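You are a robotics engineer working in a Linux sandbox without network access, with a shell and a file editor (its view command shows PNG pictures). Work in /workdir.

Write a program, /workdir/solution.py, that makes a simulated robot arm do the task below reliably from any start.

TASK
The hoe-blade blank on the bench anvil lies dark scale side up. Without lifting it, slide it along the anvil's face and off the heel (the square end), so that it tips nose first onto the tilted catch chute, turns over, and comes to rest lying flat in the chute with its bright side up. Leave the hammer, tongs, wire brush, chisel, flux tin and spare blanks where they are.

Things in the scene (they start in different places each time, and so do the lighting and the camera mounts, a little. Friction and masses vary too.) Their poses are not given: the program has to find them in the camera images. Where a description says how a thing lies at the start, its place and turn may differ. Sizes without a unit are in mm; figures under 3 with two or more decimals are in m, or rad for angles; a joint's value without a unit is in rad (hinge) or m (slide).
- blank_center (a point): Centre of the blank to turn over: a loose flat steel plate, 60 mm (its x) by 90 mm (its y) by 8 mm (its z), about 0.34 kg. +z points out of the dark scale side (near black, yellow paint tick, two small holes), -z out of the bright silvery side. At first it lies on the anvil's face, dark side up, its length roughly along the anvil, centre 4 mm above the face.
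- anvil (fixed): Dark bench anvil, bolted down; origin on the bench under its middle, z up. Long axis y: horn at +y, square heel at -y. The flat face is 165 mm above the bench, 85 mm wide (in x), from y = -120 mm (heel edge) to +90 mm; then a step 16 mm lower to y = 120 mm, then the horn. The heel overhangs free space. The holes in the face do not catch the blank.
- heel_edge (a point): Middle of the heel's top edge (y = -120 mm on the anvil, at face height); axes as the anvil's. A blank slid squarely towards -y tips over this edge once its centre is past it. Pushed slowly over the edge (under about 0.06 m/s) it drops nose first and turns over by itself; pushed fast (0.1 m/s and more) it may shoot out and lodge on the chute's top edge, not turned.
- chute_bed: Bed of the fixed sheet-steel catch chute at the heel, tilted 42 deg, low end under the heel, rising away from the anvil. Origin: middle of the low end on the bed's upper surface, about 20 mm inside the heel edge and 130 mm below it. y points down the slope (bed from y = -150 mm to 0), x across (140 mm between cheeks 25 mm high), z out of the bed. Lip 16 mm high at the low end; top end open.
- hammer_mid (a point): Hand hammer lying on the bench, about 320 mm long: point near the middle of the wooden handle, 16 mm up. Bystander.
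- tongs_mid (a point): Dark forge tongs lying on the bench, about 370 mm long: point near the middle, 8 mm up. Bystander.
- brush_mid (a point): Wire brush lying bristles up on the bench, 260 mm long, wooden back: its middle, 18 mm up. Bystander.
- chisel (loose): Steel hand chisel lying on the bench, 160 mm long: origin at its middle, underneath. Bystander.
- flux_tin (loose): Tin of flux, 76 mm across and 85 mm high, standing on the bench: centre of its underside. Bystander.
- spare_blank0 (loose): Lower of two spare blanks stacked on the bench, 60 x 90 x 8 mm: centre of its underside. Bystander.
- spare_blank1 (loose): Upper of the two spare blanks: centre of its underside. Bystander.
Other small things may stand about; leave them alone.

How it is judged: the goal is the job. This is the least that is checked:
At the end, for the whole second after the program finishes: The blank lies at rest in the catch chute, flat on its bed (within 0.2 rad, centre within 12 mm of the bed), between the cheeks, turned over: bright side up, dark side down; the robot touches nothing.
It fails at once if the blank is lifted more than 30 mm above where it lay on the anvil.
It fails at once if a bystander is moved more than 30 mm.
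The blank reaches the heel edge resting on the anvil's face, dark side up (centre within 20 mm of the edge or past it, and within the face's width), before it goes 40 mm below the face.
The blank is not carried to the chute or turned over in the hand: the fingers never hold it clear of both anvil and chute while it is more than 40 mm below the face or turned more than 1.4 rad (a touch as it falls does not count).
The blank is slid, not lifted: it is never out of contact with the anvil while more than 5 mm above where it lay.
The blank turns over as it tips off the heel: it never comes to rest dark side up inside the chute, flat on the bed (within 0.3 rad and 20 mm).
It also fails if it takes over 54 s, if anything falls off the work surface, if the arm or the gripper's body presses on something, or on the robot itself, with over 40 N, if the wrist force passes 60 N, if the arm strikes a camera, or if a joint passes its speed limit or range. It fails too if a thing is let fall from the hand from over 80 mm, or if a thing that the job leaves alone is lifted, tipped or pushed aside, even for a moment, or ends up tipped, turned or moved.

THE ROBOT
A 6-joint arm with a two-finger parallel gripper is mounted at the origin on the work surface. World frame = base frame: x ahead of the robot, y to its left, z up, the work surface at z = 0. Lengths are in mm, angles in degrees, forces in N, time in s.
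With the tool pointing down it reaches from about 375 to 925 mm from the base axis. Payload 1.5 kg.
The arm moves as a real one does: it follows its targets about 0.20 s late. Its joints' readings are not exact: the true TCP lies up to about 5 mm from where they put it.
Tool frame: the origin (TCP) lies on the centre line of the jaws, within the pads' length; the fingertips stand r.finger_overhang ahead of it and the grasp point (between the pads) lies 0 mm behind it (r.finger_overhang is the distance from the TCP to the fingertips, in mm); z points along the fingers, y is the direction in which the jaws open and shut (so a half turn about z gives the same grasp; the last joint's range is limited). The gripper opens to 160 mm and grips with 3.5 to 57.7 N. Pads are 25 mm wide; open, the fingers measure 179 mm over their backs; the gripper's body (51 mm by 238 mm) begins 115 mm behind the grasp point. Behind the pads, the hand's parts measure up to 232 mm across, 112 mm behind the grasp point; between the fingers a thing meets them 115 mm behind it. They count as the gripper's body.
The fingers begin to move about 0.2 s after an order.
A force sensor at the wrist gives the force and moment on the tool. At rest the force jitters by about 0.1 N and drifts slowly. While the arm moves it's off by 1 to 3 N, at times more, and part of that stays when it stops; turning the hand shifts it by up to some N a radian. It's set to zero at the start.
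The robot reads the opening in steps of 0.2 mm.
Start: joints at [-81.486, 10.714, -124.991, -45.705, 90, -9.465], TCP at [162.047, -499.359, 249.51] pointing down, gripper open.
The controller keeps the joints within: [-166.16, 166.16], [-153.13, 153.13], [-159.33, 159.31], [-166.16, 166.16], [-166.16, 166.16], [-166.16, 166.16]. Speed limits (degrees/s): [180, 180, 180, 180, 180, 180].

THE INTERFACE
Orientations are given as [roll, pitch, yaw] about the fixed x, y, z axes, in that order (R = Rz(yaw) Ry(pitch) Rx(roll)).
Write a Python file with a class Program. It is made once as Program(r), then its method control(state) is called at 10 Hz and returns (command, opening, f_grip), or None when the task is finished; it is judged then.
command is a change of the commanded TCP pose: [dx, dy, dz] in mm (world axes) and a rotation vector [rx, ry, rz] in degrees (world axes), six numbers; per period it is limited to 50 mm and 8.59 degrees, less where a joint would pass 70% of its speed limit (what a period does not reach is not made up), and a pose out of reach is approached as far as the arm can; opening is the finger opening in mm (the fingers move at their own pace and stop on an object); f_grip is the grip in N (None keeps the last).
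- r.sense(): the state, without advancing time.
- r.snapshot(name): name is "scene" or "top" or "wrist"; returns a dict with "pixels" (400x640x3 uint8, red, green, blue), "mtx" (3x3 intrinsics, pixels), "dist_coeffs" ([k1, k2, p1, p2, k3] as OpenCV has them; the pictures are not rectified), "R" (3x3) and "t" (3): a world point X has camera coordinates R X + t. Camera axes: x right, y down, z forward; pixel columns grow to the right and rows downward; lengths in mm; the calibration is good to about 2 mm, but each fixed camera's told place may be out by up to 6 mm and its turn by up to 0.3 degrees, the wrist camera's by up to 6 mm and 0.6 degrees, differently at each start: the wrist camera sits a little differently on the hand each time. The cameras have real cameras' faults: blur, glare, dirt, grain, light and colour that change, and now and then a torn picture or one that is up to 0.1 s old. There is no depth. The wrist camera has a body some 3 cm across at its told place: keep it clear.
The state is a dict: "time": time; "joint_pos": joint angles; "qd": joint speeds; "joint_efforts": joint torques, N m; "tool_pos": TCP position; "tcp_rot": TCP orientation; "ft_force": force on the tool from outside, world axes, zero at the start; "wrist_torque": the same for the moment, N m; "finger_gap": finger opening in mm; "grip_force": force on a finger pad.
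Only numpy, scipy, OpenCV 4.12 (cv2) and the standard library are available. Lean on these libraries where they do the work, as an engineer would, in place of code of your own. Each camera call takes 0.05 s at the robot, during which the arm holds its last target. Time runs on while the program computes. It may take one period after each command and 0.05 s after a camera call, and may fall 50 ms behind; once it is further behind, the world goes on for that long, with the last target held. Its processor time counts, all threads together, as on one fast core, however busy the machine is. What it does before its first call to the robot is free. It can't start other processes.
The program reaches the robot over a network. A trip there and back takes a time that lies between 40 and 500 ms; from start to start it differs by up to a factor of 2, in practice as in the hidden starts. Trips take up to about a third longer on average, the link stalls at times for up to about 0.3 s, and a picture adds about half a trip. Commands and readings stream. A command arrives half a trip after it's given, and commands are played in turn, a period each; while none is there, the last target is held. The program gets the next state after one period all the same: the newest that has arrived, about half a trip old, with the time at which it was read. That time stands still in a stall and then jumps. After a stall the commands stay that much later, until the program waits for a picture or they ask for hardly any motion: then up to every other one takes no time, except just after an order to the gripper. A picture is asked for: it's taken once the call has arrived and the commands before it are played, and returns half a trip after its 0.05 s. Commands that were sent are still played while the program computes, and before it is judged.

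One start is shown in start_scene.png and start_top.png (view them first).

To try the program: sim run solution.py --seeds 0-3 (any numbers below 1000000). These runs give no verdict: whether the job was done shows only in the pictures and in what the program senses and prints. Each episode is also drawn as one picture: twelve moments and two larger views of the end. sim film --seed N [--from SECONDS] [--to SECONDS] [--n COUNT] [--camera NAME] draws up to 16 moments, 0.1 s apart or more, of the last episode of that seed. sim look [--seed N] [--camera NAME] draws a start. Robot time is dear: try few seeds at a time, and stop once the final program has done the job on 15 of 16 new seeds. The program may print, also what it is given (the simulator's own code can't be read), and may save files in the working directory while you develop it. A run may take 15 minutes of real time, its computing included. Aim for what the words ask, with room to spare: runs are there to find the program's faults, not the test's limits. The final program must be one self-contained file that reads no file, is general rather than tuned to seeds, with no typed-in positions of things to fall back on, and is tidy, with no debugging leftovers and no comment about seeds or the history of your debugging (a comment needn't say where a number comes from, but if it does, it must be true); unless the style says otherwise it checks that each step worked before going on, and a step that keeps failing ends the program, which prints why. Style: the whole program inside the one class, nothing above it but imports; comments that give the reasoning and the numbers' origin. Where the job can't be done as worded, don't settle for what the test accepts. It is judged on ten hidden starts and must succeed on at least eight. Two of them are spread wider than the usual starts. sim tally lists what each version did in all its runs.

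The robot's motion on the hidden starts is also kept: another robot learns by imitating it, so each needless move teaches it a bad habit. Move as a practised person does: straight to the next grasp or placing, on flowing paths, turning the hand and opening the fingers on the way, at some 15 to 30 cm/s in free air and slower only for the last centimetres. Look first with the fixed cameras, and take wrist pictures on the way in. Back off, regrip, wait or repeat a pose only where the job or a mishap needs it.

View /workdir/start_scene.png

View /workdir/start_top.png

```bash
cd /workdir; ls -la; sim --help; sim run --help; sim look --help; sim film --help; nproc; python3 -V
```

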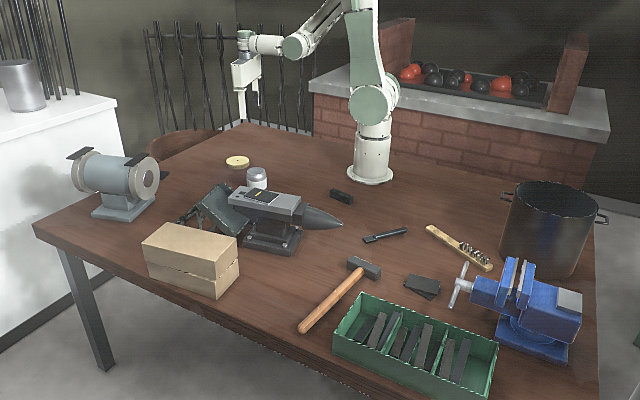

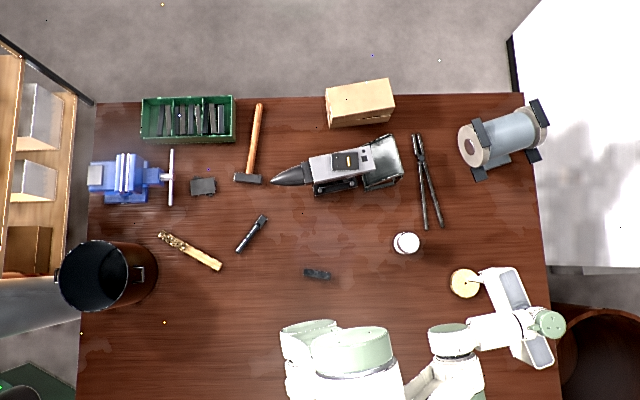

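```text
total 788
drwxr-xr-x  3 agent agent   4096 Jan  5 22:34 .
drwxr-xr-x 23 root  root    4096 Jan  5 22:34 ..
drwxr-xr-x  2 agent agent   4096 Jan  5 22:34 pics
-rw-r--r--  1 agent agent 439057 Jan  1  1970 start_scene.png
-rw-r--r--  1 agent agent 349164 Jan  1  1970 start_top.png
usage: sim [-h] {run,look,film,tally} ...

positional arguments:
  {run,look,film,tally}

options:
  -h, --help            show this help message and exit
usage: sim run [-h] [--seeds SEEDS] [--film] program

positional arguments:
  program

options:
  -h, --help     show this help message and exit
  --seeds SEEDS
  --film
usage: sim look [-h] [--seed SEED] [--camera CAMERA]

options:
  -h, --help       show this help message and exit
  --seed SEED
  --camera CAMERA
usage: sim film [-h] [--seed SEED] [--from START] [--to STOP] [--n N]
                [--camera CAMERA]

options:
  -h, --help       show this help message and exit
  --seed SEED
  --from START
  --to STOP
  --n N
  --camera CAMERA
4
Python 3.13.15
```

```bash
cd /workdir; mkdir -p d; cat > probe.py <<'E'
import pickle, numpy as np, time
class Program:
    def __init__(s, r):
        s.r=r
        d={n:r.snapshot(n) for n in ("top","scene","wrist")}
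        d['top2']=r.snapshot('top')
        d['state']=r.sense()
        print(d['state'], r.finger_overhang, [a for a in dir(r) if a[0]!='_'])
        for n in ("top","scene","wrist"):
            c=d[n]; print(n,np.round(c['mtx'],1).tolist(),c['dist_coeffs'],np.round(c['R'],3).tolist(),-np.array(c['R']).T@c['t'], list(c))
        f='d/p_%d.pkl'%(int(d['top']['pixels'].sum())%10**8); print(f)
        pickle.dump(d,open(f,'wb'))
    def control(s,st): return None
E
sim run probe.py --seeds 0-3; ls d pics; sim look --seed 5 --camera top
```

```text
seed 0: ran (2.73 s)
  peaks (forces smoothed over 0.04 s; joint_speed as a share of its limit): {'wrist_N': 0.42, 'joint_speed': 0.0}
  printed:
    {'time': 1.3333, 'joint_pos': array([ -81.48663095,   11.02652464, -125.45945686,  -45.36408829,
             89.99742463,   -9.46535867]), 'qd': array([-0.16733218, -0.12777875,  0.12434123, -0.09001602, -0.01373233,
            0.09851698]), 'joint_efforts': array([-4.37420077e-02, -3.16615082e+01,  1.95343141e+01, -5.17774313e+00,
           -3.50043050e-03, -4.42961772e-02]), 'tool_pos': array([ 161.10541125, -493.1912521 ,  241.93039325]), 'tcp_rot': array([-179.81802058,    1.10704048,  -72.01948896]), 'ft_force': array([-0.07291073,  0.12301733, -0.29209961]), 'wrist_torque': array([ 0.00599439, -0.0035793 ,  0.00337656]), 'grip_force': 0.0, 'finger_gap': 160.0} 11.0 ['PlanningError', 'finger_overhang', 'sense', 'snapshot']
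    top [[363.6, 0.0, 311.7], [0.0, 362.6, 201.5], [0.0, 0.0, 1.0]] [-0.05142  0.05377 -0.00019  0.00067 -0.01749] [[-0.007, -1.0, 0.002], [-0.986, 0.007, -0.167], [0.167, -0.003, -0.986]] [ 308.77584437   -3.20631224 1317.36958844] ['pixels', 'mtx', 'dist_coeffs', 'R', 't']
    scene [[427.8, 0.0, 318.4], [0.0, 427.8, 199.8], [0.0, 0.0, 1.0]] [0. 0. 0. 0. 0.] [[-0.475, 0.88, 0.008], [0.451, 0.251, -0.856], [-0.756, -0.403, -0.516]] [1536.61517591  565.22433947  823.69408672] ['pixels', 'mtx', 'dist_coeffs', 'R', 't']
    wrist [[606.6, 0.0, 328.2], [0.0, 606.6, 203.1], [0.0, 0.0, 1.0]] [0.0331 0.     0.     0.     0.    ] [[-0.951, -0.31, -0.003], [-0.298, 0.913, 0.278], [-0.083, 0.265, -0.961]] [ 171.30081745 -579.63114621  427.6791212 ] ['pixels', 'mtx', 'dist_coeffs', 'R', 't']
    d/p_3393312.pkl
seed 1: ran (2.52 s)
  peaks (forces smoothed over 0.04 s; joint_speed as a share of its limit): {'wrist_N': 0.42, 'joint_speed': 0.0}
  printed:
    {'time': 1.1333, 'joint_pos': array([ -81.48581179,   11.02835354, -125.45658692,  -45.36194844,
             89.99904487,   -9.46361194]), 'qd': array([-0.15227256,  0.04977713, -0.00719097,  0.10095786, -0.08314536,
           -0.07587887]), 'joint_efforts': array([ -0.06426271, -31.53316607,  19.59245517,  -5.08727431,
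             0.09362433,  -0.12475255]), 'tool_pos': array([ 161.12169086, -493.20013679,  241.92814392]), 'tcp_rot': array([-179.81627543,    1.10786347,  -72.0204142 ]), 'ft_force': array([-0.12516096,  0.25315687, -0.17338761]), 'wrist_torque': array([ 0.01434815,  0.00251229, -0.00149986]), 'grip_force': 0.0, 'finger_gap': 160.0} 11.0 ['PlanningError', 'finger_overhang', 'sense', 'snapshot']
    top [[363.6, 0.0, 311.7], [0.0, 362.6, 201.5], [0.0, 0.0, 1.0]] [-0.05142  0.05377 -0.00019  0.00067 -0.01749] [[-0.02, -1.0, -0.003], [-0.985, 0.021, -0.174], [0.174, -0.0, -0.985]] [ 290.38094987    7.04755938 1339.08132749] ['pixels', 'mtx', 'dist_coeffs', 'R', 't']
    scene [[427.8, 0.0, 318.4], [0.0, 427.8, 199.8], [0.0, 0.0, 1.0]] [0. 0. 0. 0. 0.] [[-0.455, 0.89, 0.007], [0.445, 0.234, -0.864], [-0.771, -0.391, -0.503]] [1539.81706508  541.55410247  786.87807604] ['pixels', 'mtx', 'dist_coeffs', 'R', 't']
    wrist [[606.6, 0.0, 328.2], [0.0, 606.6, 203.1], [0.0, 0.0, 1.0]] [0.0331 0.     0.     0.     0.    ] [[-0.951, -0.31, -0.003], [-0.298, 0.913, 0.278], [-0.083, 0.265, -0.961]] [ 171.30420569 -579.63566582  427.69552416] ['pixels', 'mtx', 'dist_coeffs', 'R', 't']
    d/p_31787111.pkl
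seed 2: ran (2.4 s)
  peaks (forces smoothed over 0.04 s; joint_speed as a share of its limit): {'wrist_N': 0.42, 'joint_speed': 0.0}
  printed:
    {'time': 1.025, 'joint_pos': array([ -81.48752239,   11.02534844, -125.45873537,  -45.36212179,
             89.99658581,   -9.46460733]), 'qd': array([ 0.02394079,  0.04964877, -0.13140916,  0.16030443, -0.06880953,
           -0.03249658]), 'joint_efforts': array([ -0.16186972, -31.61853216,  19.53683701,  -5.06570282,
            -0.03995592,  -0.11422152]), 'tool_pos': array([ 161.09379854, -493.19356617,  241.93941814]), 'tcp_rot': array([-179.81885117,    1.10724867,  -72.02113121]), 'ft_force': array([ 0.05675205,  0.13866742, -0.07311016]), 'wrist_torque': array([ 0.01058238, -0.00209899,  0.00723569]), 'grip_force': 0.0, 'finger_gap': 160.0} 11.0 ['PlanningError', 'finger_overhang', 'sense', 'snapshot']
    top [[363.6, 0.0, 311.7], [0.0, 362.6, 201.5], [0.0, 0.0, 1.0]] [-0.05142  0.05377 -0.00019  0.00067 -0.01749] [[0.012, -1.0, 0.026], [-0.985, -0.016, -0.17], [0.17, -0.024, -0.985]] [ 301.6477225    23.52206932 1345.96040198] ['pixels', 'mtx', 'dist_coeffs', 'R', 't']
    scene [[427.8, 0.0, 318.4], [0.0, 427.8, 199.8], [0.0, 0.0, 1.0]] [0. 0. 0. 0. 0.] [[-0.473, 0.881, -0.021], [0.456, 0.224, -0.861], [-0.754, -0.417, -0.508]] [1555.32486344  572.76828598  808.54218184] ['pixels', 'mtx', 'dist_coeffs', 'R', 't']
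    wrist [[606.6, 0.0, 328.2], [0.0, 606.6, 203.1], [0.0, 0.0, 1.0]] [0.0331 0.     0.     0.     0.    ] [[-0.951, -0.31, -0.003], [-0.298, 0.913, 0.278], [-0.083, 0.265, -0.961]] [ 171.29863447 -579.61863547  427.64715158] ['pixels', 'mtx', 'dist_coeffs', 'R', 't']
    d/p_97857078.pkl
seed 3: ran (2.2 s)
  peaks (forces smoothed over 0.04 s; joint_speed as a share of its limit): {'wrist_N': 0.42, 'joint_speed': 0.0}
  printed:
    {'time': 0.8417, 'joint_pos': array([ -81.48555129,   11.02464642, -125.4571635 ,  -45.36519749,
             89.99839784,   -9.46552009]), 'qd': array([ 0.12120494, -0.09778837, -0.02315434,  0.04730094,  0.10753713,
           -0.10348181]), 'joint_efforts': array([-8.94083352e-02, -3.17566077e+01,  1.95420168e+01, -5.12537684e+00,
            5.45893065e-02, -7.16161115e-03]), 'tool_pos': array([ 161.12340907, -493.21605161,  241.96832088]), 'tcp_rot': array([-179.81792628,    1.10167106,  -72.0182651 ]), 'ft_force': array([-0.06770044, -0.0782709 , -0.16875073]), 'wrist_torque': array([ 0.0134977 , -0.00352485, -0.00622395]), 'grip_force': 0.0, 'finger_gap': 160.0} 11.0 ['PlanningError', 'finger_overhang', 'sense', 'snapshot']
    top [[363.6, 0.0, 311.7], [0.0, 362.6, 201.5], [0.0, 0.0, 1.0]] [-0.05142  0.05377 -0.00019  0.00067 -0.01749] [[0.023, -1.0, -0.006], [-0.99, -0.022, -0.143], [0.142, 0.009, -0.99]] [ 315.72893577    7.52329061 1344.64872218] ['pixels', 'mtx', 'dist_coeffs', 'R', 't']
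    scene [[427.8, 0.0, 318.4], [0.0, 427.8, 199.8], [0.0, 0.0, 1.0]] [0. 0. 0. 0. 0.] [[-0.47, 0.883, -0.007], [0.455, 0.235, -0.859], [-0.756, -0.407, -0.512]] [1555.14732794  555.94052642  810.73822923] ['pixels', 'mtx', 'dist_coeffs', 'R', 't']
    wrist [[606.6, 0.0, 328.2], [0.0, 606.6, 203.1], [0.0, 0.0, 1.0]] [0.0331 0.     0.     0.     0.    ] [[-0.951, -0.31, -0.003], [-0.298, 0.913, 0.278], [-0.083, 0.265, -0.961]] [ 171.3034565  -579.64156146  427.71265391] ['pixels', 'mtx', 'dist_coeffs', 'R', 't']
    d/p_95693560.pkl
4 run
d:
p_31787111.pkl
p_3393312.pkl
p_95693560.pkl
p_97857078.pkl

pics:
picture: /workdir/pics/look_1.png
```

```bash
cd /workdir; cat > v.py <<'E'
import pickle,cv2,numpy as np
fs=['3393312','31787111','97857078','95693560']
rows=[]
for f in fs:
    d=pickle.load(open(f'd/p_{f}.pkl','rb'))
    rows.append(np.hstack([d[n]['pixels'][...,::-1] for n in ('top','scene','wrist')]))
cv2.imwrite('a.png',np.vstack(rows))
E
python3 v.py
```

View /workdir/a.png

View /workdir/pics/look_1.png

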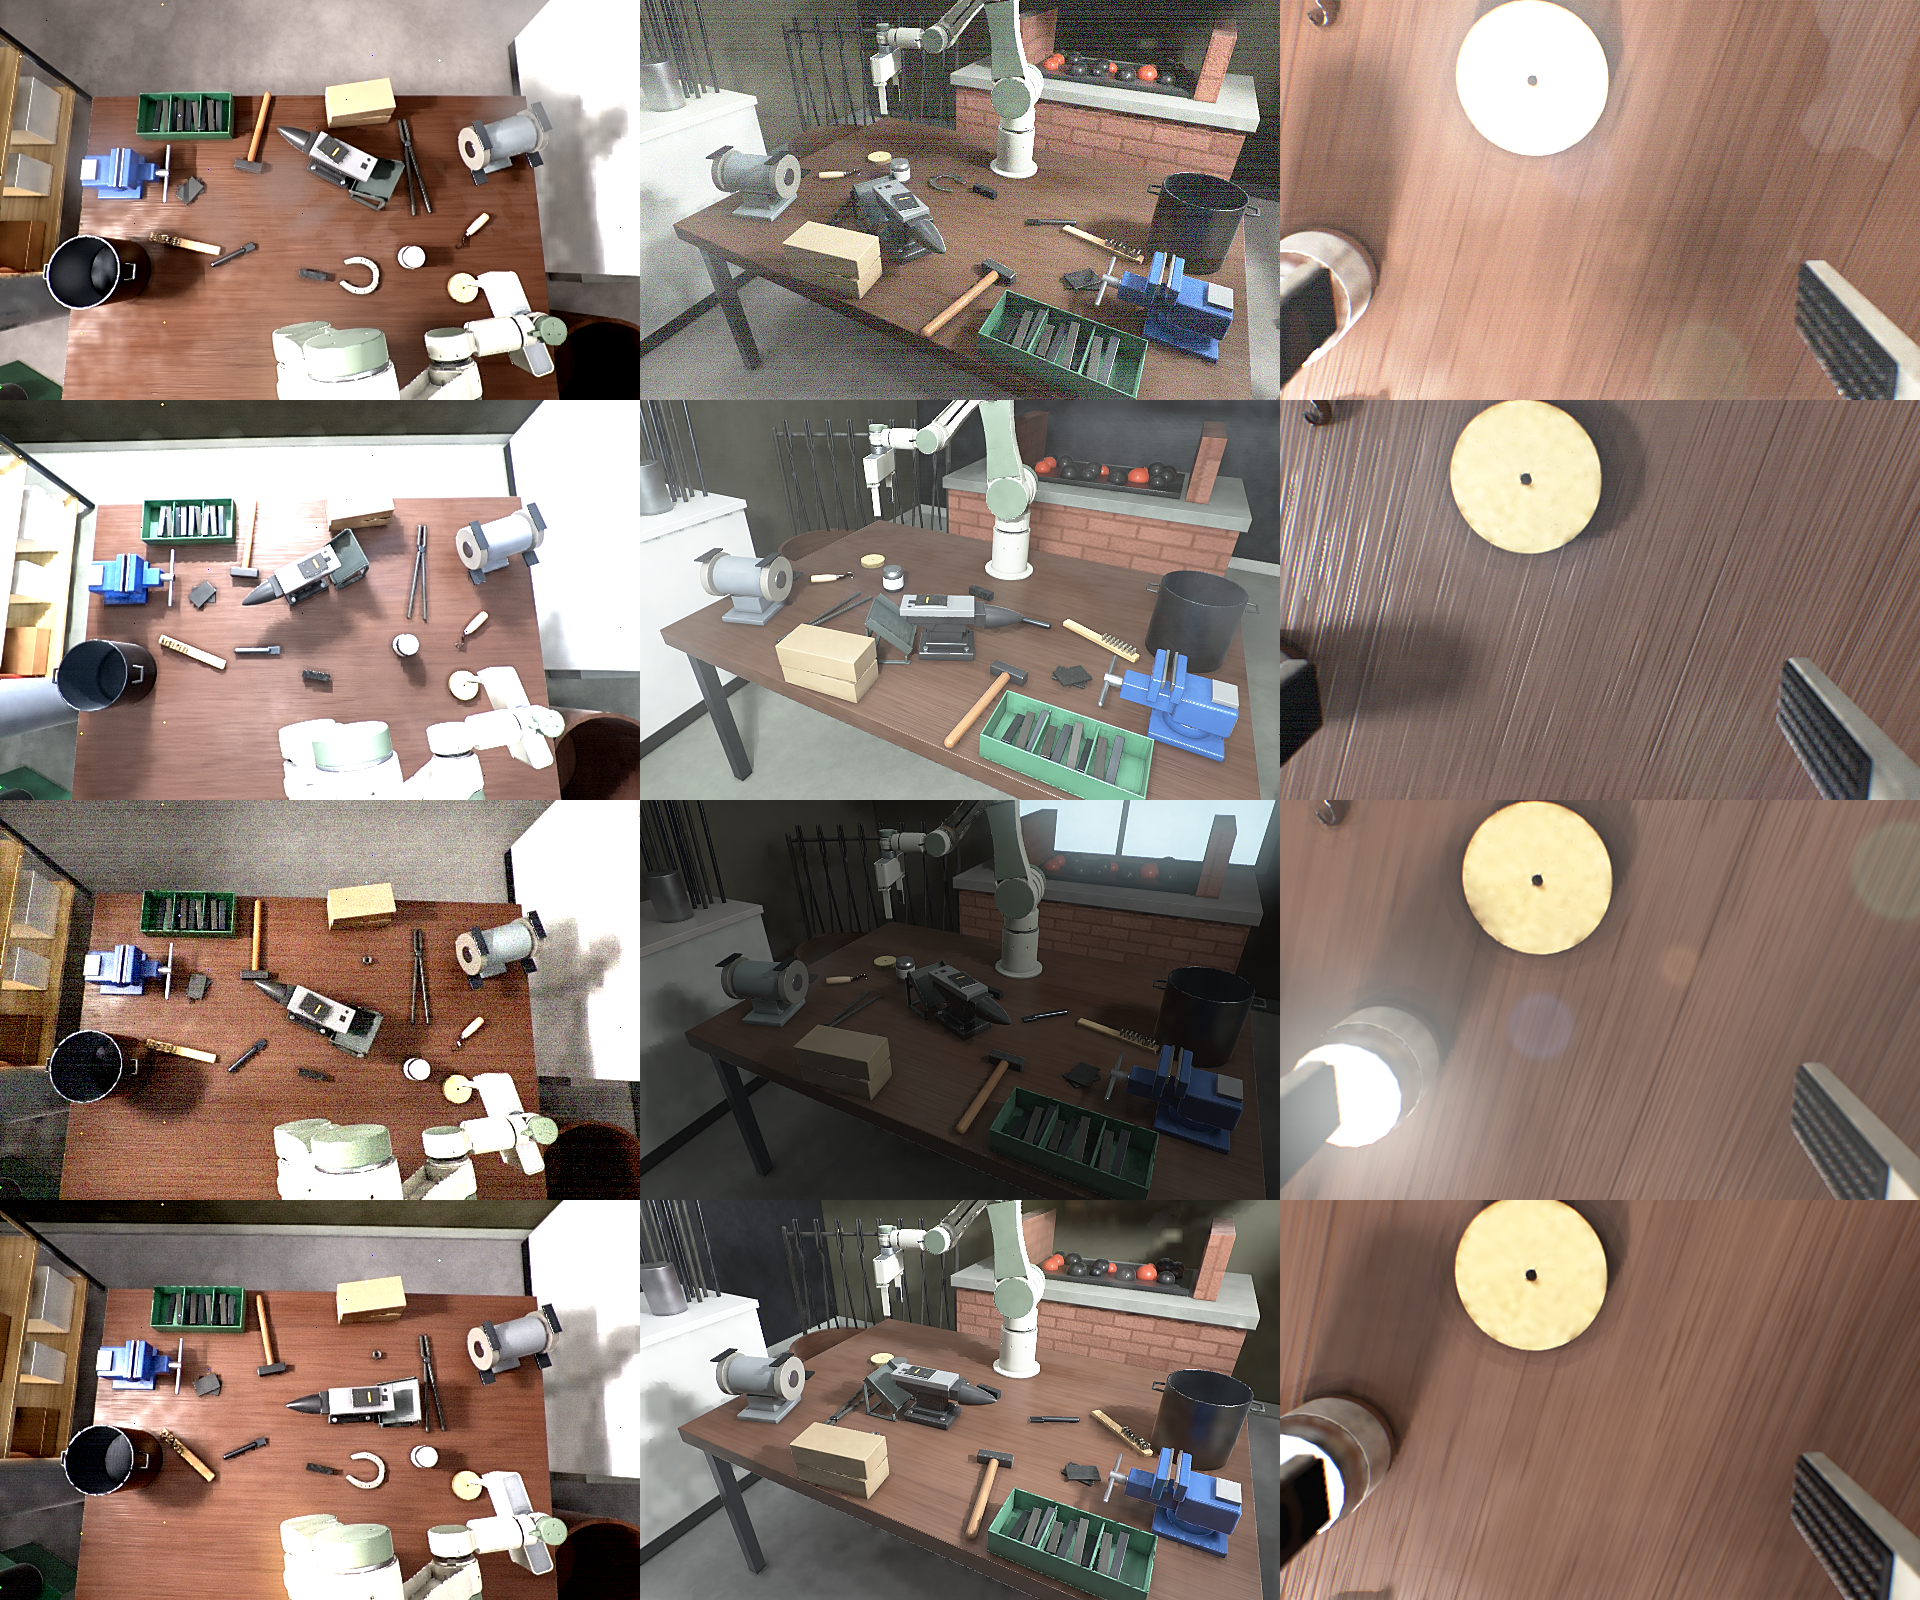

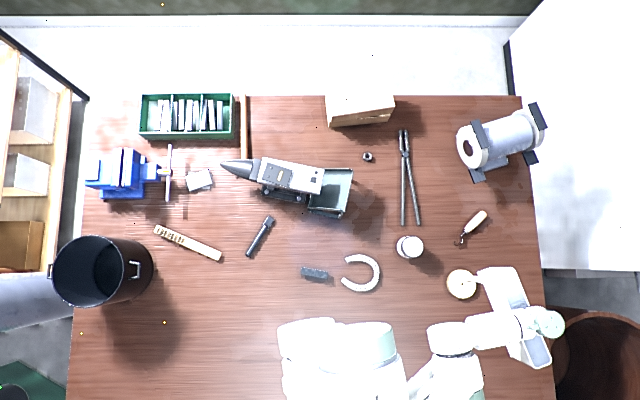

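```bash
cd /workdir; cat > probe.py <<'E'
import pickle, numpy as np, time
class Program:
    def __init__(s, r):
        d={n:r.snapshot(n) for n in ("top","scene")}
        f='d/p_%d.pkl'%(int(d['top']['pixels'].sum())%10**8); print(f)
        pickle.dump(d,open(f,'wb'))
    def control(s,st): return None
E
sim run probe.py --seeds 4-19 | grep -E "^seed|d/p" | paste - - | tee idx.txt
i=0; for f in 3393312 31787111 97857078 95693560; do mv d/p_$f.pkl d/s$i.pkl; i=$((i+1)); done
awk '{gsub(":","",$2); system("mv " $NF " d/s" $2 ".pkl")}' idx.txt
cat > lib.py <<'E'
import pickle,cv2,numpy as np
def load(i): return pickle.load(open(f'd/s{i}.pkl','rb'))
def proj(c,P):
    P=np.asarray(P,float);sh=P.shape[:-1]
    uv,_=cv2.projectPoints(P.reshape(-1,3),cv2.Rodrigues(np.array(c['R']))[0],np.array(c['t'],float),np.array(c['mtx']),np.array(c['dist_coeffs']))
    return uv.reshape(*sh,2).astype(np.float32)
def rect(c,xs,ys,z):
    X,Y=np.meshgrid(xs,ys,indexing='ij')
    uv=proj(c,np.stack([X,Y,X*0+z],-1))
    return cv2.remap(c['pixels'],uv,None,cv2.INTER_CUBIC)
E
cat > v.py <<'E'
from lib import *
for n in ('top','scene'):
    ims=[rect(load(i)[n],np.arange(820,440,-1.25),np.arange(250,-350,-1.25),165)[...,::-1] for i in range(20)]
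    cv2.imwrite(n+'.png',np.vstack([np.hstack(ims[k:k+4]) for k in range(0,20,4)]))
E
python3 v.py
```

View /workdir/top.png

View /workdir/scene.png

```text
seed 4: ran (1.75 s)	    d/p_3742683.pkl
seed 5: ran (1.94 s)	    d/p_41038929.pkl
seed 6: ran (1.96 s)	    d/p_11314565.pkl
seed 7: ran (1.8 s)	    d/p_3583411.pkl
seed 8: ran (1.98 s)	    d/p_91873314.pkl
seed 9: ran (1.79 s)	    d/p_57002773.pkl
seed 10: ran (1.81 s)	    d/p_8917327.pkl
seed 11: ran (1.9 s)	    d/p_79960477.pkl
seed 12: ran (1.95 s)	    d/p_15615008.pkl
seed 13: ran (1.75 s)	    d/p_11694456.pkl
seed 14: ran (1.77 s)	    d/p_21754265.pkl
seed 15: ran (1.77 s)	    d/p_8411405.pkl
seed 16: ran (1.99 s)	    d/p_23822580.pkl
seed 17: ran (1.97 s)	    d/p_26165601.pkl
seed 18: ran (1.75 s)	    d/p_46447470.pkl
seed 19: ran (1.82 s)	    d/p_18514008.pkl
```

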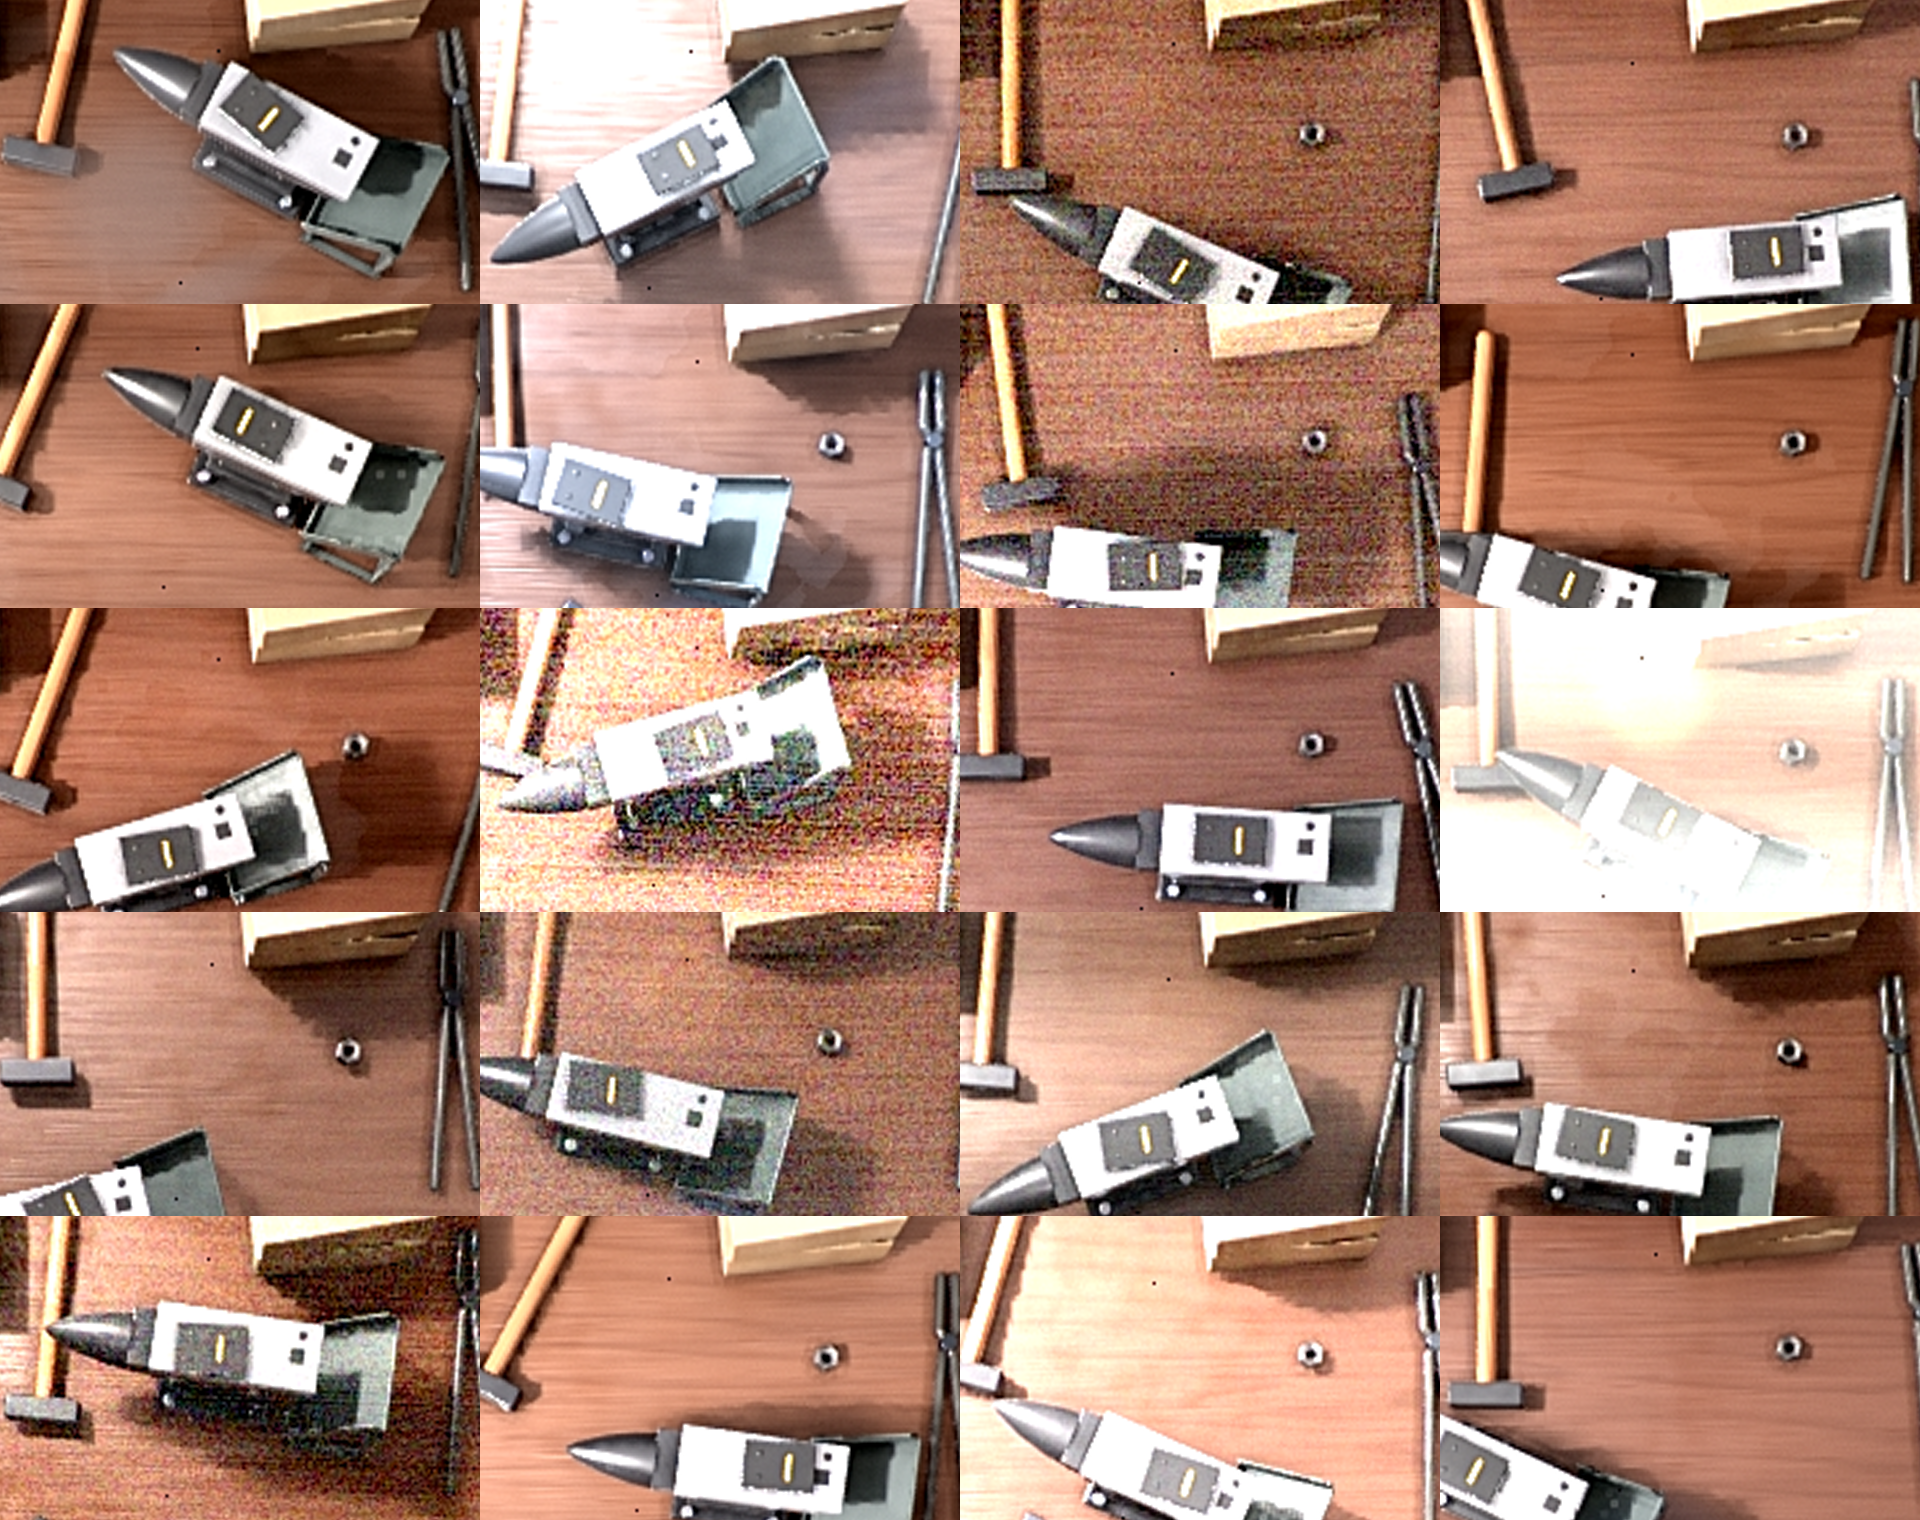

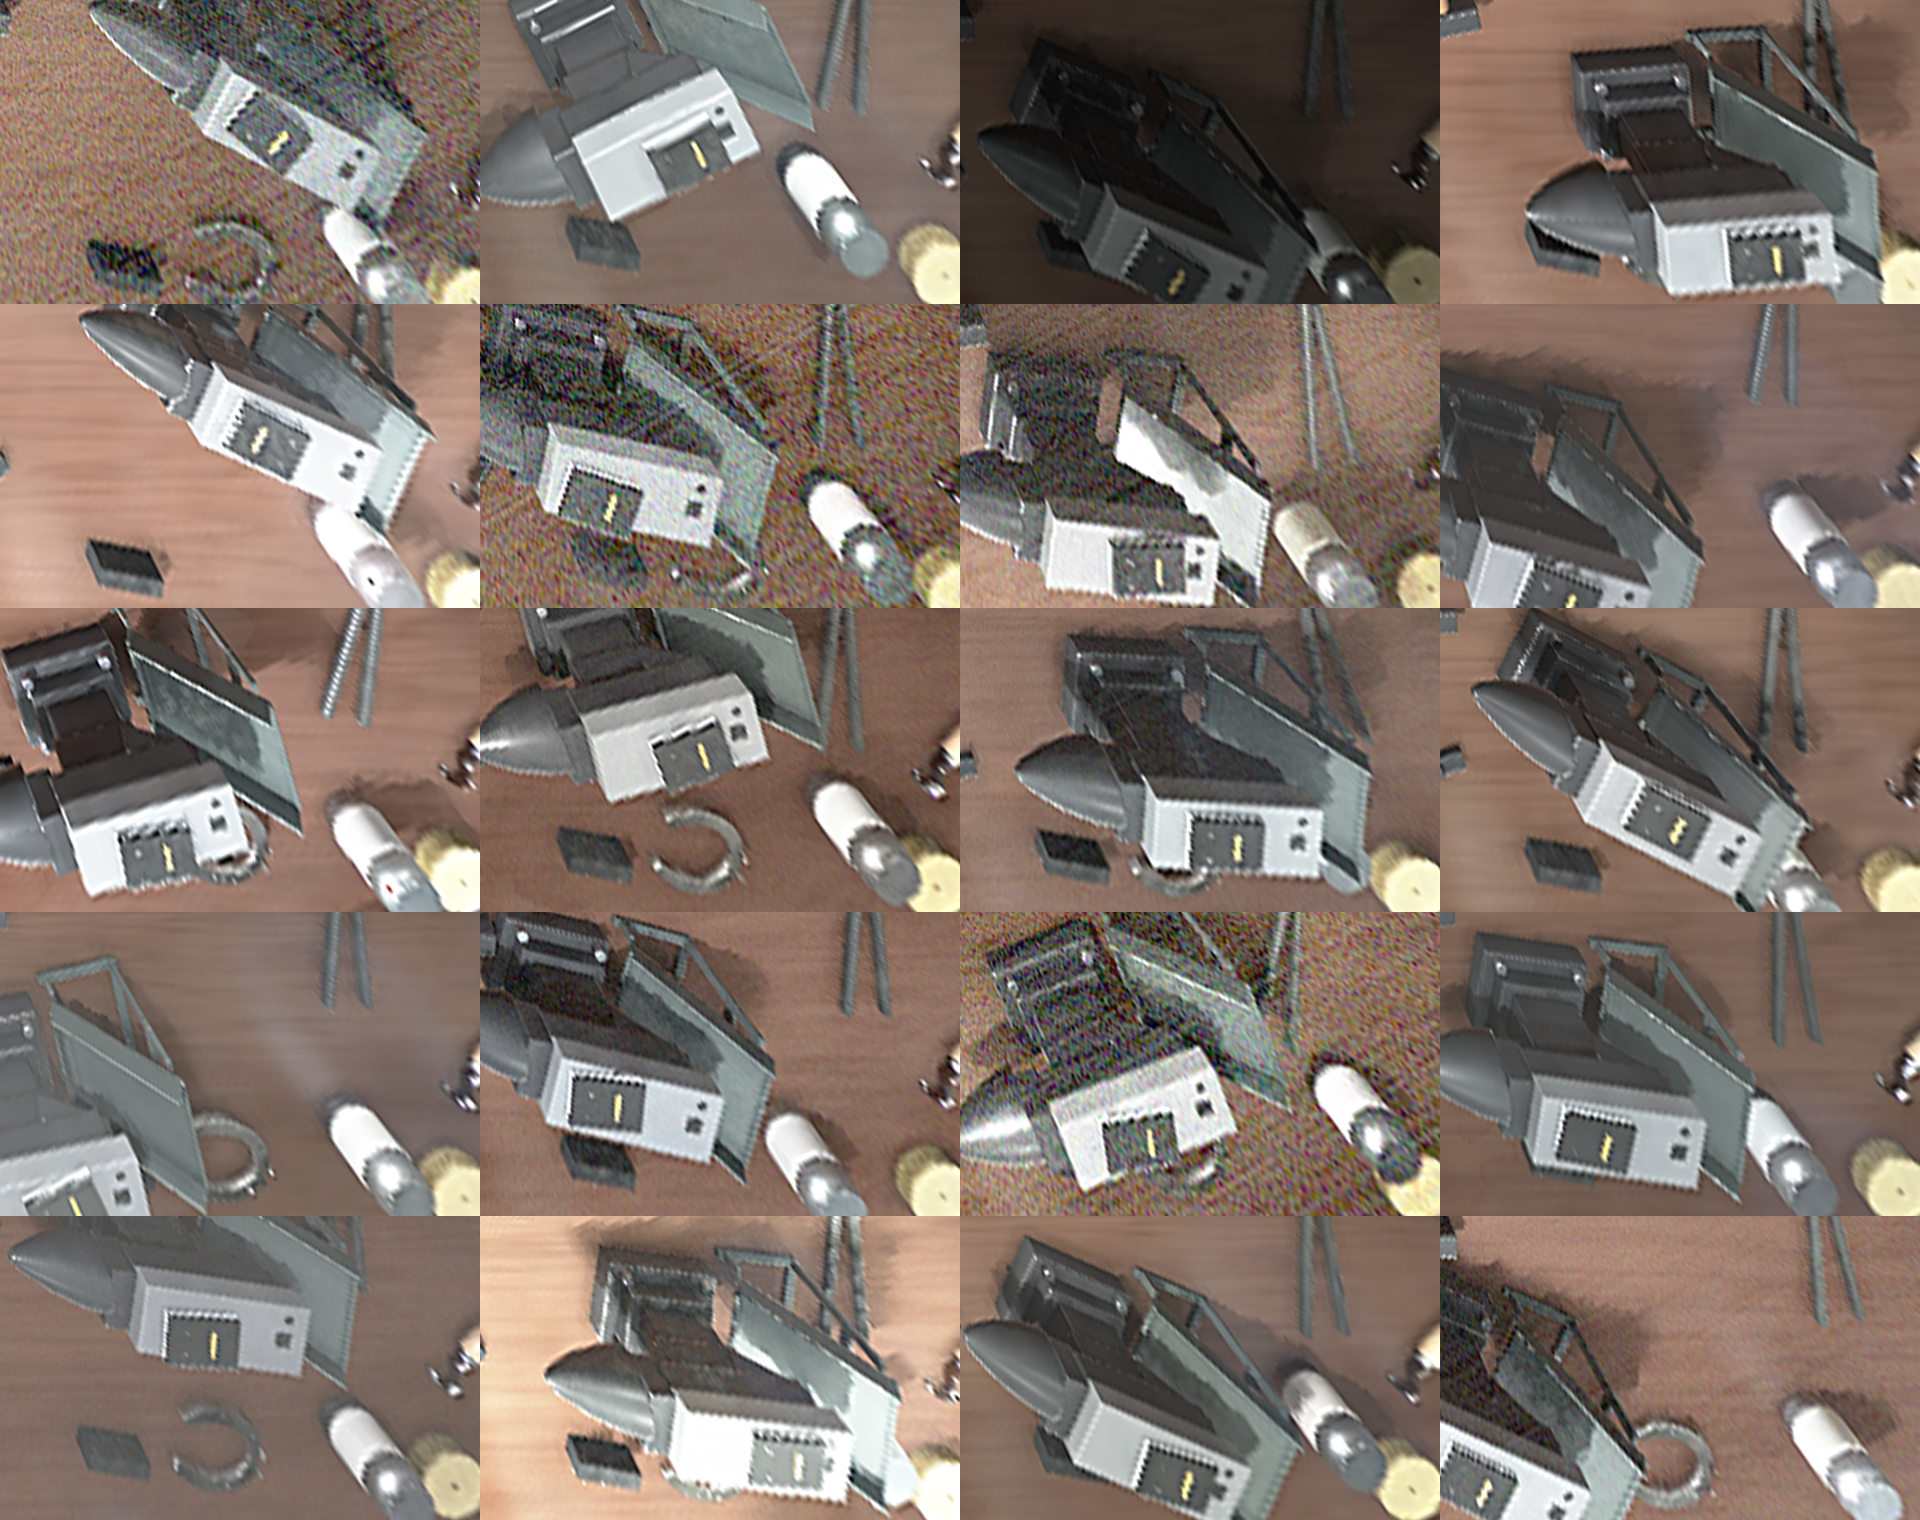

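```bash
cd /workdir; cat > det.py <<'E'
from lib import *
import time
def rot(a): c,s=np.cos(a),np.sin(a); return np.array([[c,-s],[s,c]])
def plane(c,centre,yaw,half,step,z):
    """image[i,j] <-> local x = (j-nx)*step, y=(i-ny)*step"""
    nx,ny=(np.array(half)/step).round().astype(int)
    A=np.eye(3); A[:2,:2]=rot(yaw)*step; A[:2,2]=centre-A[:2,:2]@[nx,ny]; A[2,2]=z
    H=np.array(c['R'])@A; H[:,2]+=c['t']
    m1,m2=cv2.initUndistortRectifyMap(np.array(c['mtx']),np.array(c['dist_coeffs']),np.linalg.inv(H),np.eye(3),(2*nx+1,2*ny+1),cv2.CV_32FC1)
    return cv2.remap(c['pixels'].astype(np.float32),m1,m2,cv2.INTER_LINEAR,borderMode=cv2.BORDER_REPLICATE)
def grad(g,s):
    g=cv2.GaussianBlur(g,(0,0),s)
    return np.dstack([cv2.Sobel(g,cv2.CV_32F,1,0),cv2.Sobel(g,cv2.CV_32F,0,1)])
def field(im,s):
    g=grad(im[...,1:].mean(2),s); m=np.linalg.norm(g,axis=2,keepdims=True)
    return g/(m+np.float32(np.percentile(m,85)))
def box(x,y,w,h): return np.array([[x-w/2,y-h/2],[x+w/2,y-h/2],[x+w/2,y+h/2],[x-w/2,y+h/2]])
FACE=[(box(0,0,85,210),255),(box(0,-75,18,18),0),(box(25,-80,9,9),0)]
BLANK=[(box(0,0,60,90),255)]
def templ(shape,yaw,step,n,s):
    im=np.zeros((4*(2*n+1),)*2,np.uint8)
    for p,v in shape: cv2.fillPoly(im,[np.round(((p@rot(yaw).T/step+n)*4+1.5)*16).astype(np.int32)],v,cv2.LINE_8,4)
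    g=grad(cv2.resize(im,None,fx=.25,fy=.25,interpolation=cv2.INTER_AREA).astype(np.float32),s)
    return g/np.linalg.norm(g,axis=2).sum()
def detect(d):
    cams=[d['top'],d['scene']]; step=5; C=np.array([600.,0]); half=(450,600)
    F=sum(field(cv2.resize(plane(c,C,0,half,step,167),None,fx=1,fy=1),.8) for c in cams)/2
    n=26; res=[]
    for a in np.radians(np.arange(0,360,5)):
        sf=cv2.matchTemplate(F,templ(FACE,a,step,n,.7),cv2.TM_CCORR)
        sb=-cv2.matchTemplate(F,templ(BLANK,a,step,n,.7),cv2.TM_CCORR)
        k=np.zeros((31,31),np.uint8); cv2.fillPoly(k,[np.round(box(0,0,24,130)@rot(a).T/step+15).astype(np.int32)],1)
        s=sf+.5*cv2.dilate(sb,k)
        _,v,_,(j,i)=cv2.minMaxLoc(s)
        res.append((v,sf[i,j],a,C+(np.array([j,i])+n)*step-half))
    res.sort(key=lambda r:-r[0]); b=res[0]
    flip=next(r for r in res if np.cos(r[2]-b[2])<-.8); oth=next(r for r in res if np.linalg.norm(r[3]-b[3])>50)
    return b,flip[0],oth[0]
def fine(cams,shape,sign,C,yaw,reach,turn,z,step=1.5,size=120):
    n=int(size/step); half=np.array(reach)+n*step
    F=sum(field(plane(c,C,yaw,half,step,z),1.2) for c in cams)/len(cams); best=(-9,)
    for a in np.radians(turn):
        s=sign*cv2.matchTemplate(F,templ(shape,a,step,n,.7),cv2.TM_CCORR)
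        _,v,_,ji=cv2.minMaxLoc(s)
        if v>best[0]: best=(v,C+rot(yaw)@((np.array(ji)-(np.array(s.shape[::-1])-1)/2)*step),yaw+a)
    return best
if __name__=='__main__':
    np.set_printoptions(precision=1,suppress=True); ims=[]
    for i in range(20):
        d=load(i); t=time.time(); b,f,o=detect(d); t=time.time()-t
        print(i,'%.2f (%.2f) flip %.2f other %.2f'%(b[0],b[1],f,o),b[3],np.degrees(b[2]).round(),'%.2fs'%t)
        for n in ('top','scene'):
            v,C,a=fine([d[n]],FACE,1,b[3],b[2],(15,15),np.arange(-5,5.1,.5),165)
            w,B,e=fine([d[n]],BLANK,-1,C,a,(21,75),np.arange(-24,25,2),173,size=60)
            print('     ',n,'%.2f'%v,C,'%.1f'%np.degrees(a),' blank %.2f'%w,rot(-a)@(B-C)-[0,15],'%.0f'%np.degrees(e-a))
            if n=='top': ims.append(plane(d[n],C,a,(120,280),.6,165))
    cv2.imwrite('a.png',np.median(ims,0)[...,::-1].transpose(1,0,2))
E
python3 det.py
```

View /workdir/a.png

```text
0 0.62 (0.49) flip 0.60 other 0.29 [ 650. -110.] 330.0 0.39s
      top 0.64 [ 656.7 -110.4] 332.5  blank 0.44 [ 3. 24.] -14
      scene 0.55 [ 642.4 -114.2] 332.0  blank 0.50 [ 3. 27.] -12
1 0.43 (0.26) flip 0.41 other 0.30 [615.  15.] 25.0 0.37s
      top 0.58 [611.1  19.8] 26.0  blank 0.44 [ -3.  -34.5] 0
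      scene 0.50 [627.7  12.6] 26.0  blank 0.46 [  1.5 -33. ] -2
2 0.71 (0.47) flip 0.65 other 0.47 [485. -30.] 335.0 0.37s
      top 0.71 [481.1 -34.8] 337.0  blank 0.48 [-3.  6.] -8
      scene 0.54 [482.8 -24. ] 337.0  blank 0.49 [-0.   7.5] -8
3 0.72 (0.47) flip 0.68 other 0.29 [ 500. -140.] 5.0 0.37s
      top 0.66 [ 497.3 -143.3] 5.0  blank 0.51 [  4.5 -30. ] 0
      scene 0.54 [ 501.4 -138.4] 5.0  blank 0.52 [  9.  -25.5] 0
4 0.70 (0.50) flip 0.67 other 0.30 [ 650. -100.] 335.0 0.37s
      top 0.65 [ 650.1 -103.4] 336.0  blank 0.53 [ 0.  25.5] -2
      scene 0.51 [ 640.9 -112.3] 336.0  blank 0.53 [ 3.  25.5] -2
5 0.59 (0.46) flip 0.57 other 0.28 [585.  65.] 345.0 0.38s
      top 0.61 [583.6  65.4] 347.5  blank 0.31 [-9. 27.] -4
      scene 0.48 [581.6  58.1] 347.5  blank 0.47 [-6.  31.5] -6
6 0.57 (0.40) flip 0.55 other 0.26 [495.  35.] 355.0 0.38s
      top 0.61 [487.3  32.7] 353.0  blank 0.44 [  6. -27.] 10
      scene 0.51 [496.4  33.4] 353.0  blank 0.46 [  7.5 -25.5] 8
7 0.63 (0.48) flip 0.58 other 0.31 [460.  95.] 345.0 0.37s
      top 0.68 [462.5  92.8] 345.0  blank 0.42 [ 7.5 -4.5] -8
      scene 0.52 [453.1  98.4] 344.0  blank 0.49 [ 9.  -4.5] -6
8 0.60 (0.38) flip 0.55 other 0.25 [520.  45.] 15.0 0.38s
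      top 0.67 [520.  45.] 16.5  blank 0.47 [-7.5 -7.5] -4
      scene 0.55 [530.8  51. ] 16.0  blank 0.44 [-4.5 -6. ] -6
9 0.60 (0.46) flip 0.56 other 0.26 [650.   0.] 15.0 0.38s
      top 0.45 [649.7  -4.7] 15.0  blank 0.38 [ -6.  -25.5] 6
      scene 0.55 [646.7   0.7] 15.5  blank 0.46 [ -1.5 -24. ] 4
10 0.70 (0.44) flip 0.63 other 0.31 [ 530. -100.] 355.0 0.39s
      top 0.68 [ 526.5 -105.7] 356.5  blank 0.53 [1.5 3. ] 0
      scene 0.58 [531.9 -95.6] 357.0  blank 0.46 [6. 6.] 0
11 0.52 (0.35) flip 0.47 other 0.25 [545. -40.] 335.0 0.38s
      top 0.34 [540.9 -38.1] 332.5  blank 0.40 [6.  4.5] 0
      scene 0.60 [545. -40.] 333.0  blank 0.55 [10.5  4.5] 0
12 0.58 (0.36) flip 0.53 other 0.25 [445. 170.] 15.0 0.37s
      top 0.67 [440.3 170.3] 13.0  blank 0.50 [  3. -18.] 10
      scene 0.50 [449.3 171.2] 12.5  blank 0.52 [ 10.5 -16.5] 10
13 0.73 (0.55) flip 0.70 other 0.30 [580.  60.] 345.0 0.39s
      top 0.63 [580.7  56.7] 346.0  blank 0.45 [ 6.  25.5] 8
      scene 0.65 [572.7  55.8] 346.0  blank 0.59 [ 9. 30.] 8
14 0.58 (0.39) flip 0.51 other 0.27 [545.  15.] 20.0 0.38s
      top 0.69 [540.3  14.9] 21.0  blank 0.48 [-3. -0.] -10
      scene 0.51 [549.7  15.1] 21.0  blank 0.53 [3.  1.5] -10
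15 0.71 (0.46) flip 0.67 other 0.30 [530.  25.] 350.0 0.37s
      top 0.70 [524.8  21.3] 351.0  blank 0.46 [ 3.  19.5] -4
      scene 0.64 [531.7  26.2] 351.0  blank 0.62 [ 7.5 21. ] -2
16 0.38 (0.25) flip 0.37 other 0.25 [675. -25.] 355.0 0.37s
      top 0.37 [658.7 -38.6] 351.0  blank 0.35 [-9.   7.5] 6
      scene 0.54 [677.7 -28.3] 351.5  blank 0.52 [-7.5 16.5] 4
17 0.44 (0.33) flip 0.42 other 0.26 [ 505. -100.] 355.0 0.37s
      top 0.70 [ 503.4 -101.4] 353.0  blank 0.45 [  4.5 -37.5] 2
      scene 0.48 [ 519.4 -107.3] 352.5  blank 0.46 [  9.  -31.5] 2
18 0.50 (0.32) flip 0.48 other 0.27 [510.   5.] 335.0 0.38s
      top 0.36 [498.8  -1.3] 335.0  blank 0.46 [ -0.  -40.5] 8
      scene 0.60 [506.8  -1.8] 336.0  blank 0.53 [  3. -27.] 6
19 0.69 (0.51) flip 0.65 other 0.31 [490. 180.] 335.0 0.39s
      top 0.66 [492.1 177.4] 335.0  blank 0.49 [-3. 24.] -2
      scene 0.49 [480.8 174.4] 335.0  blank 0.47 [-0.  25.5] -2
[ WARN:0@11.779] global loadsave.cpp:1063 imwrite_ Unsupported depth image for selected encoder is fallbacked to CV_8U.
```

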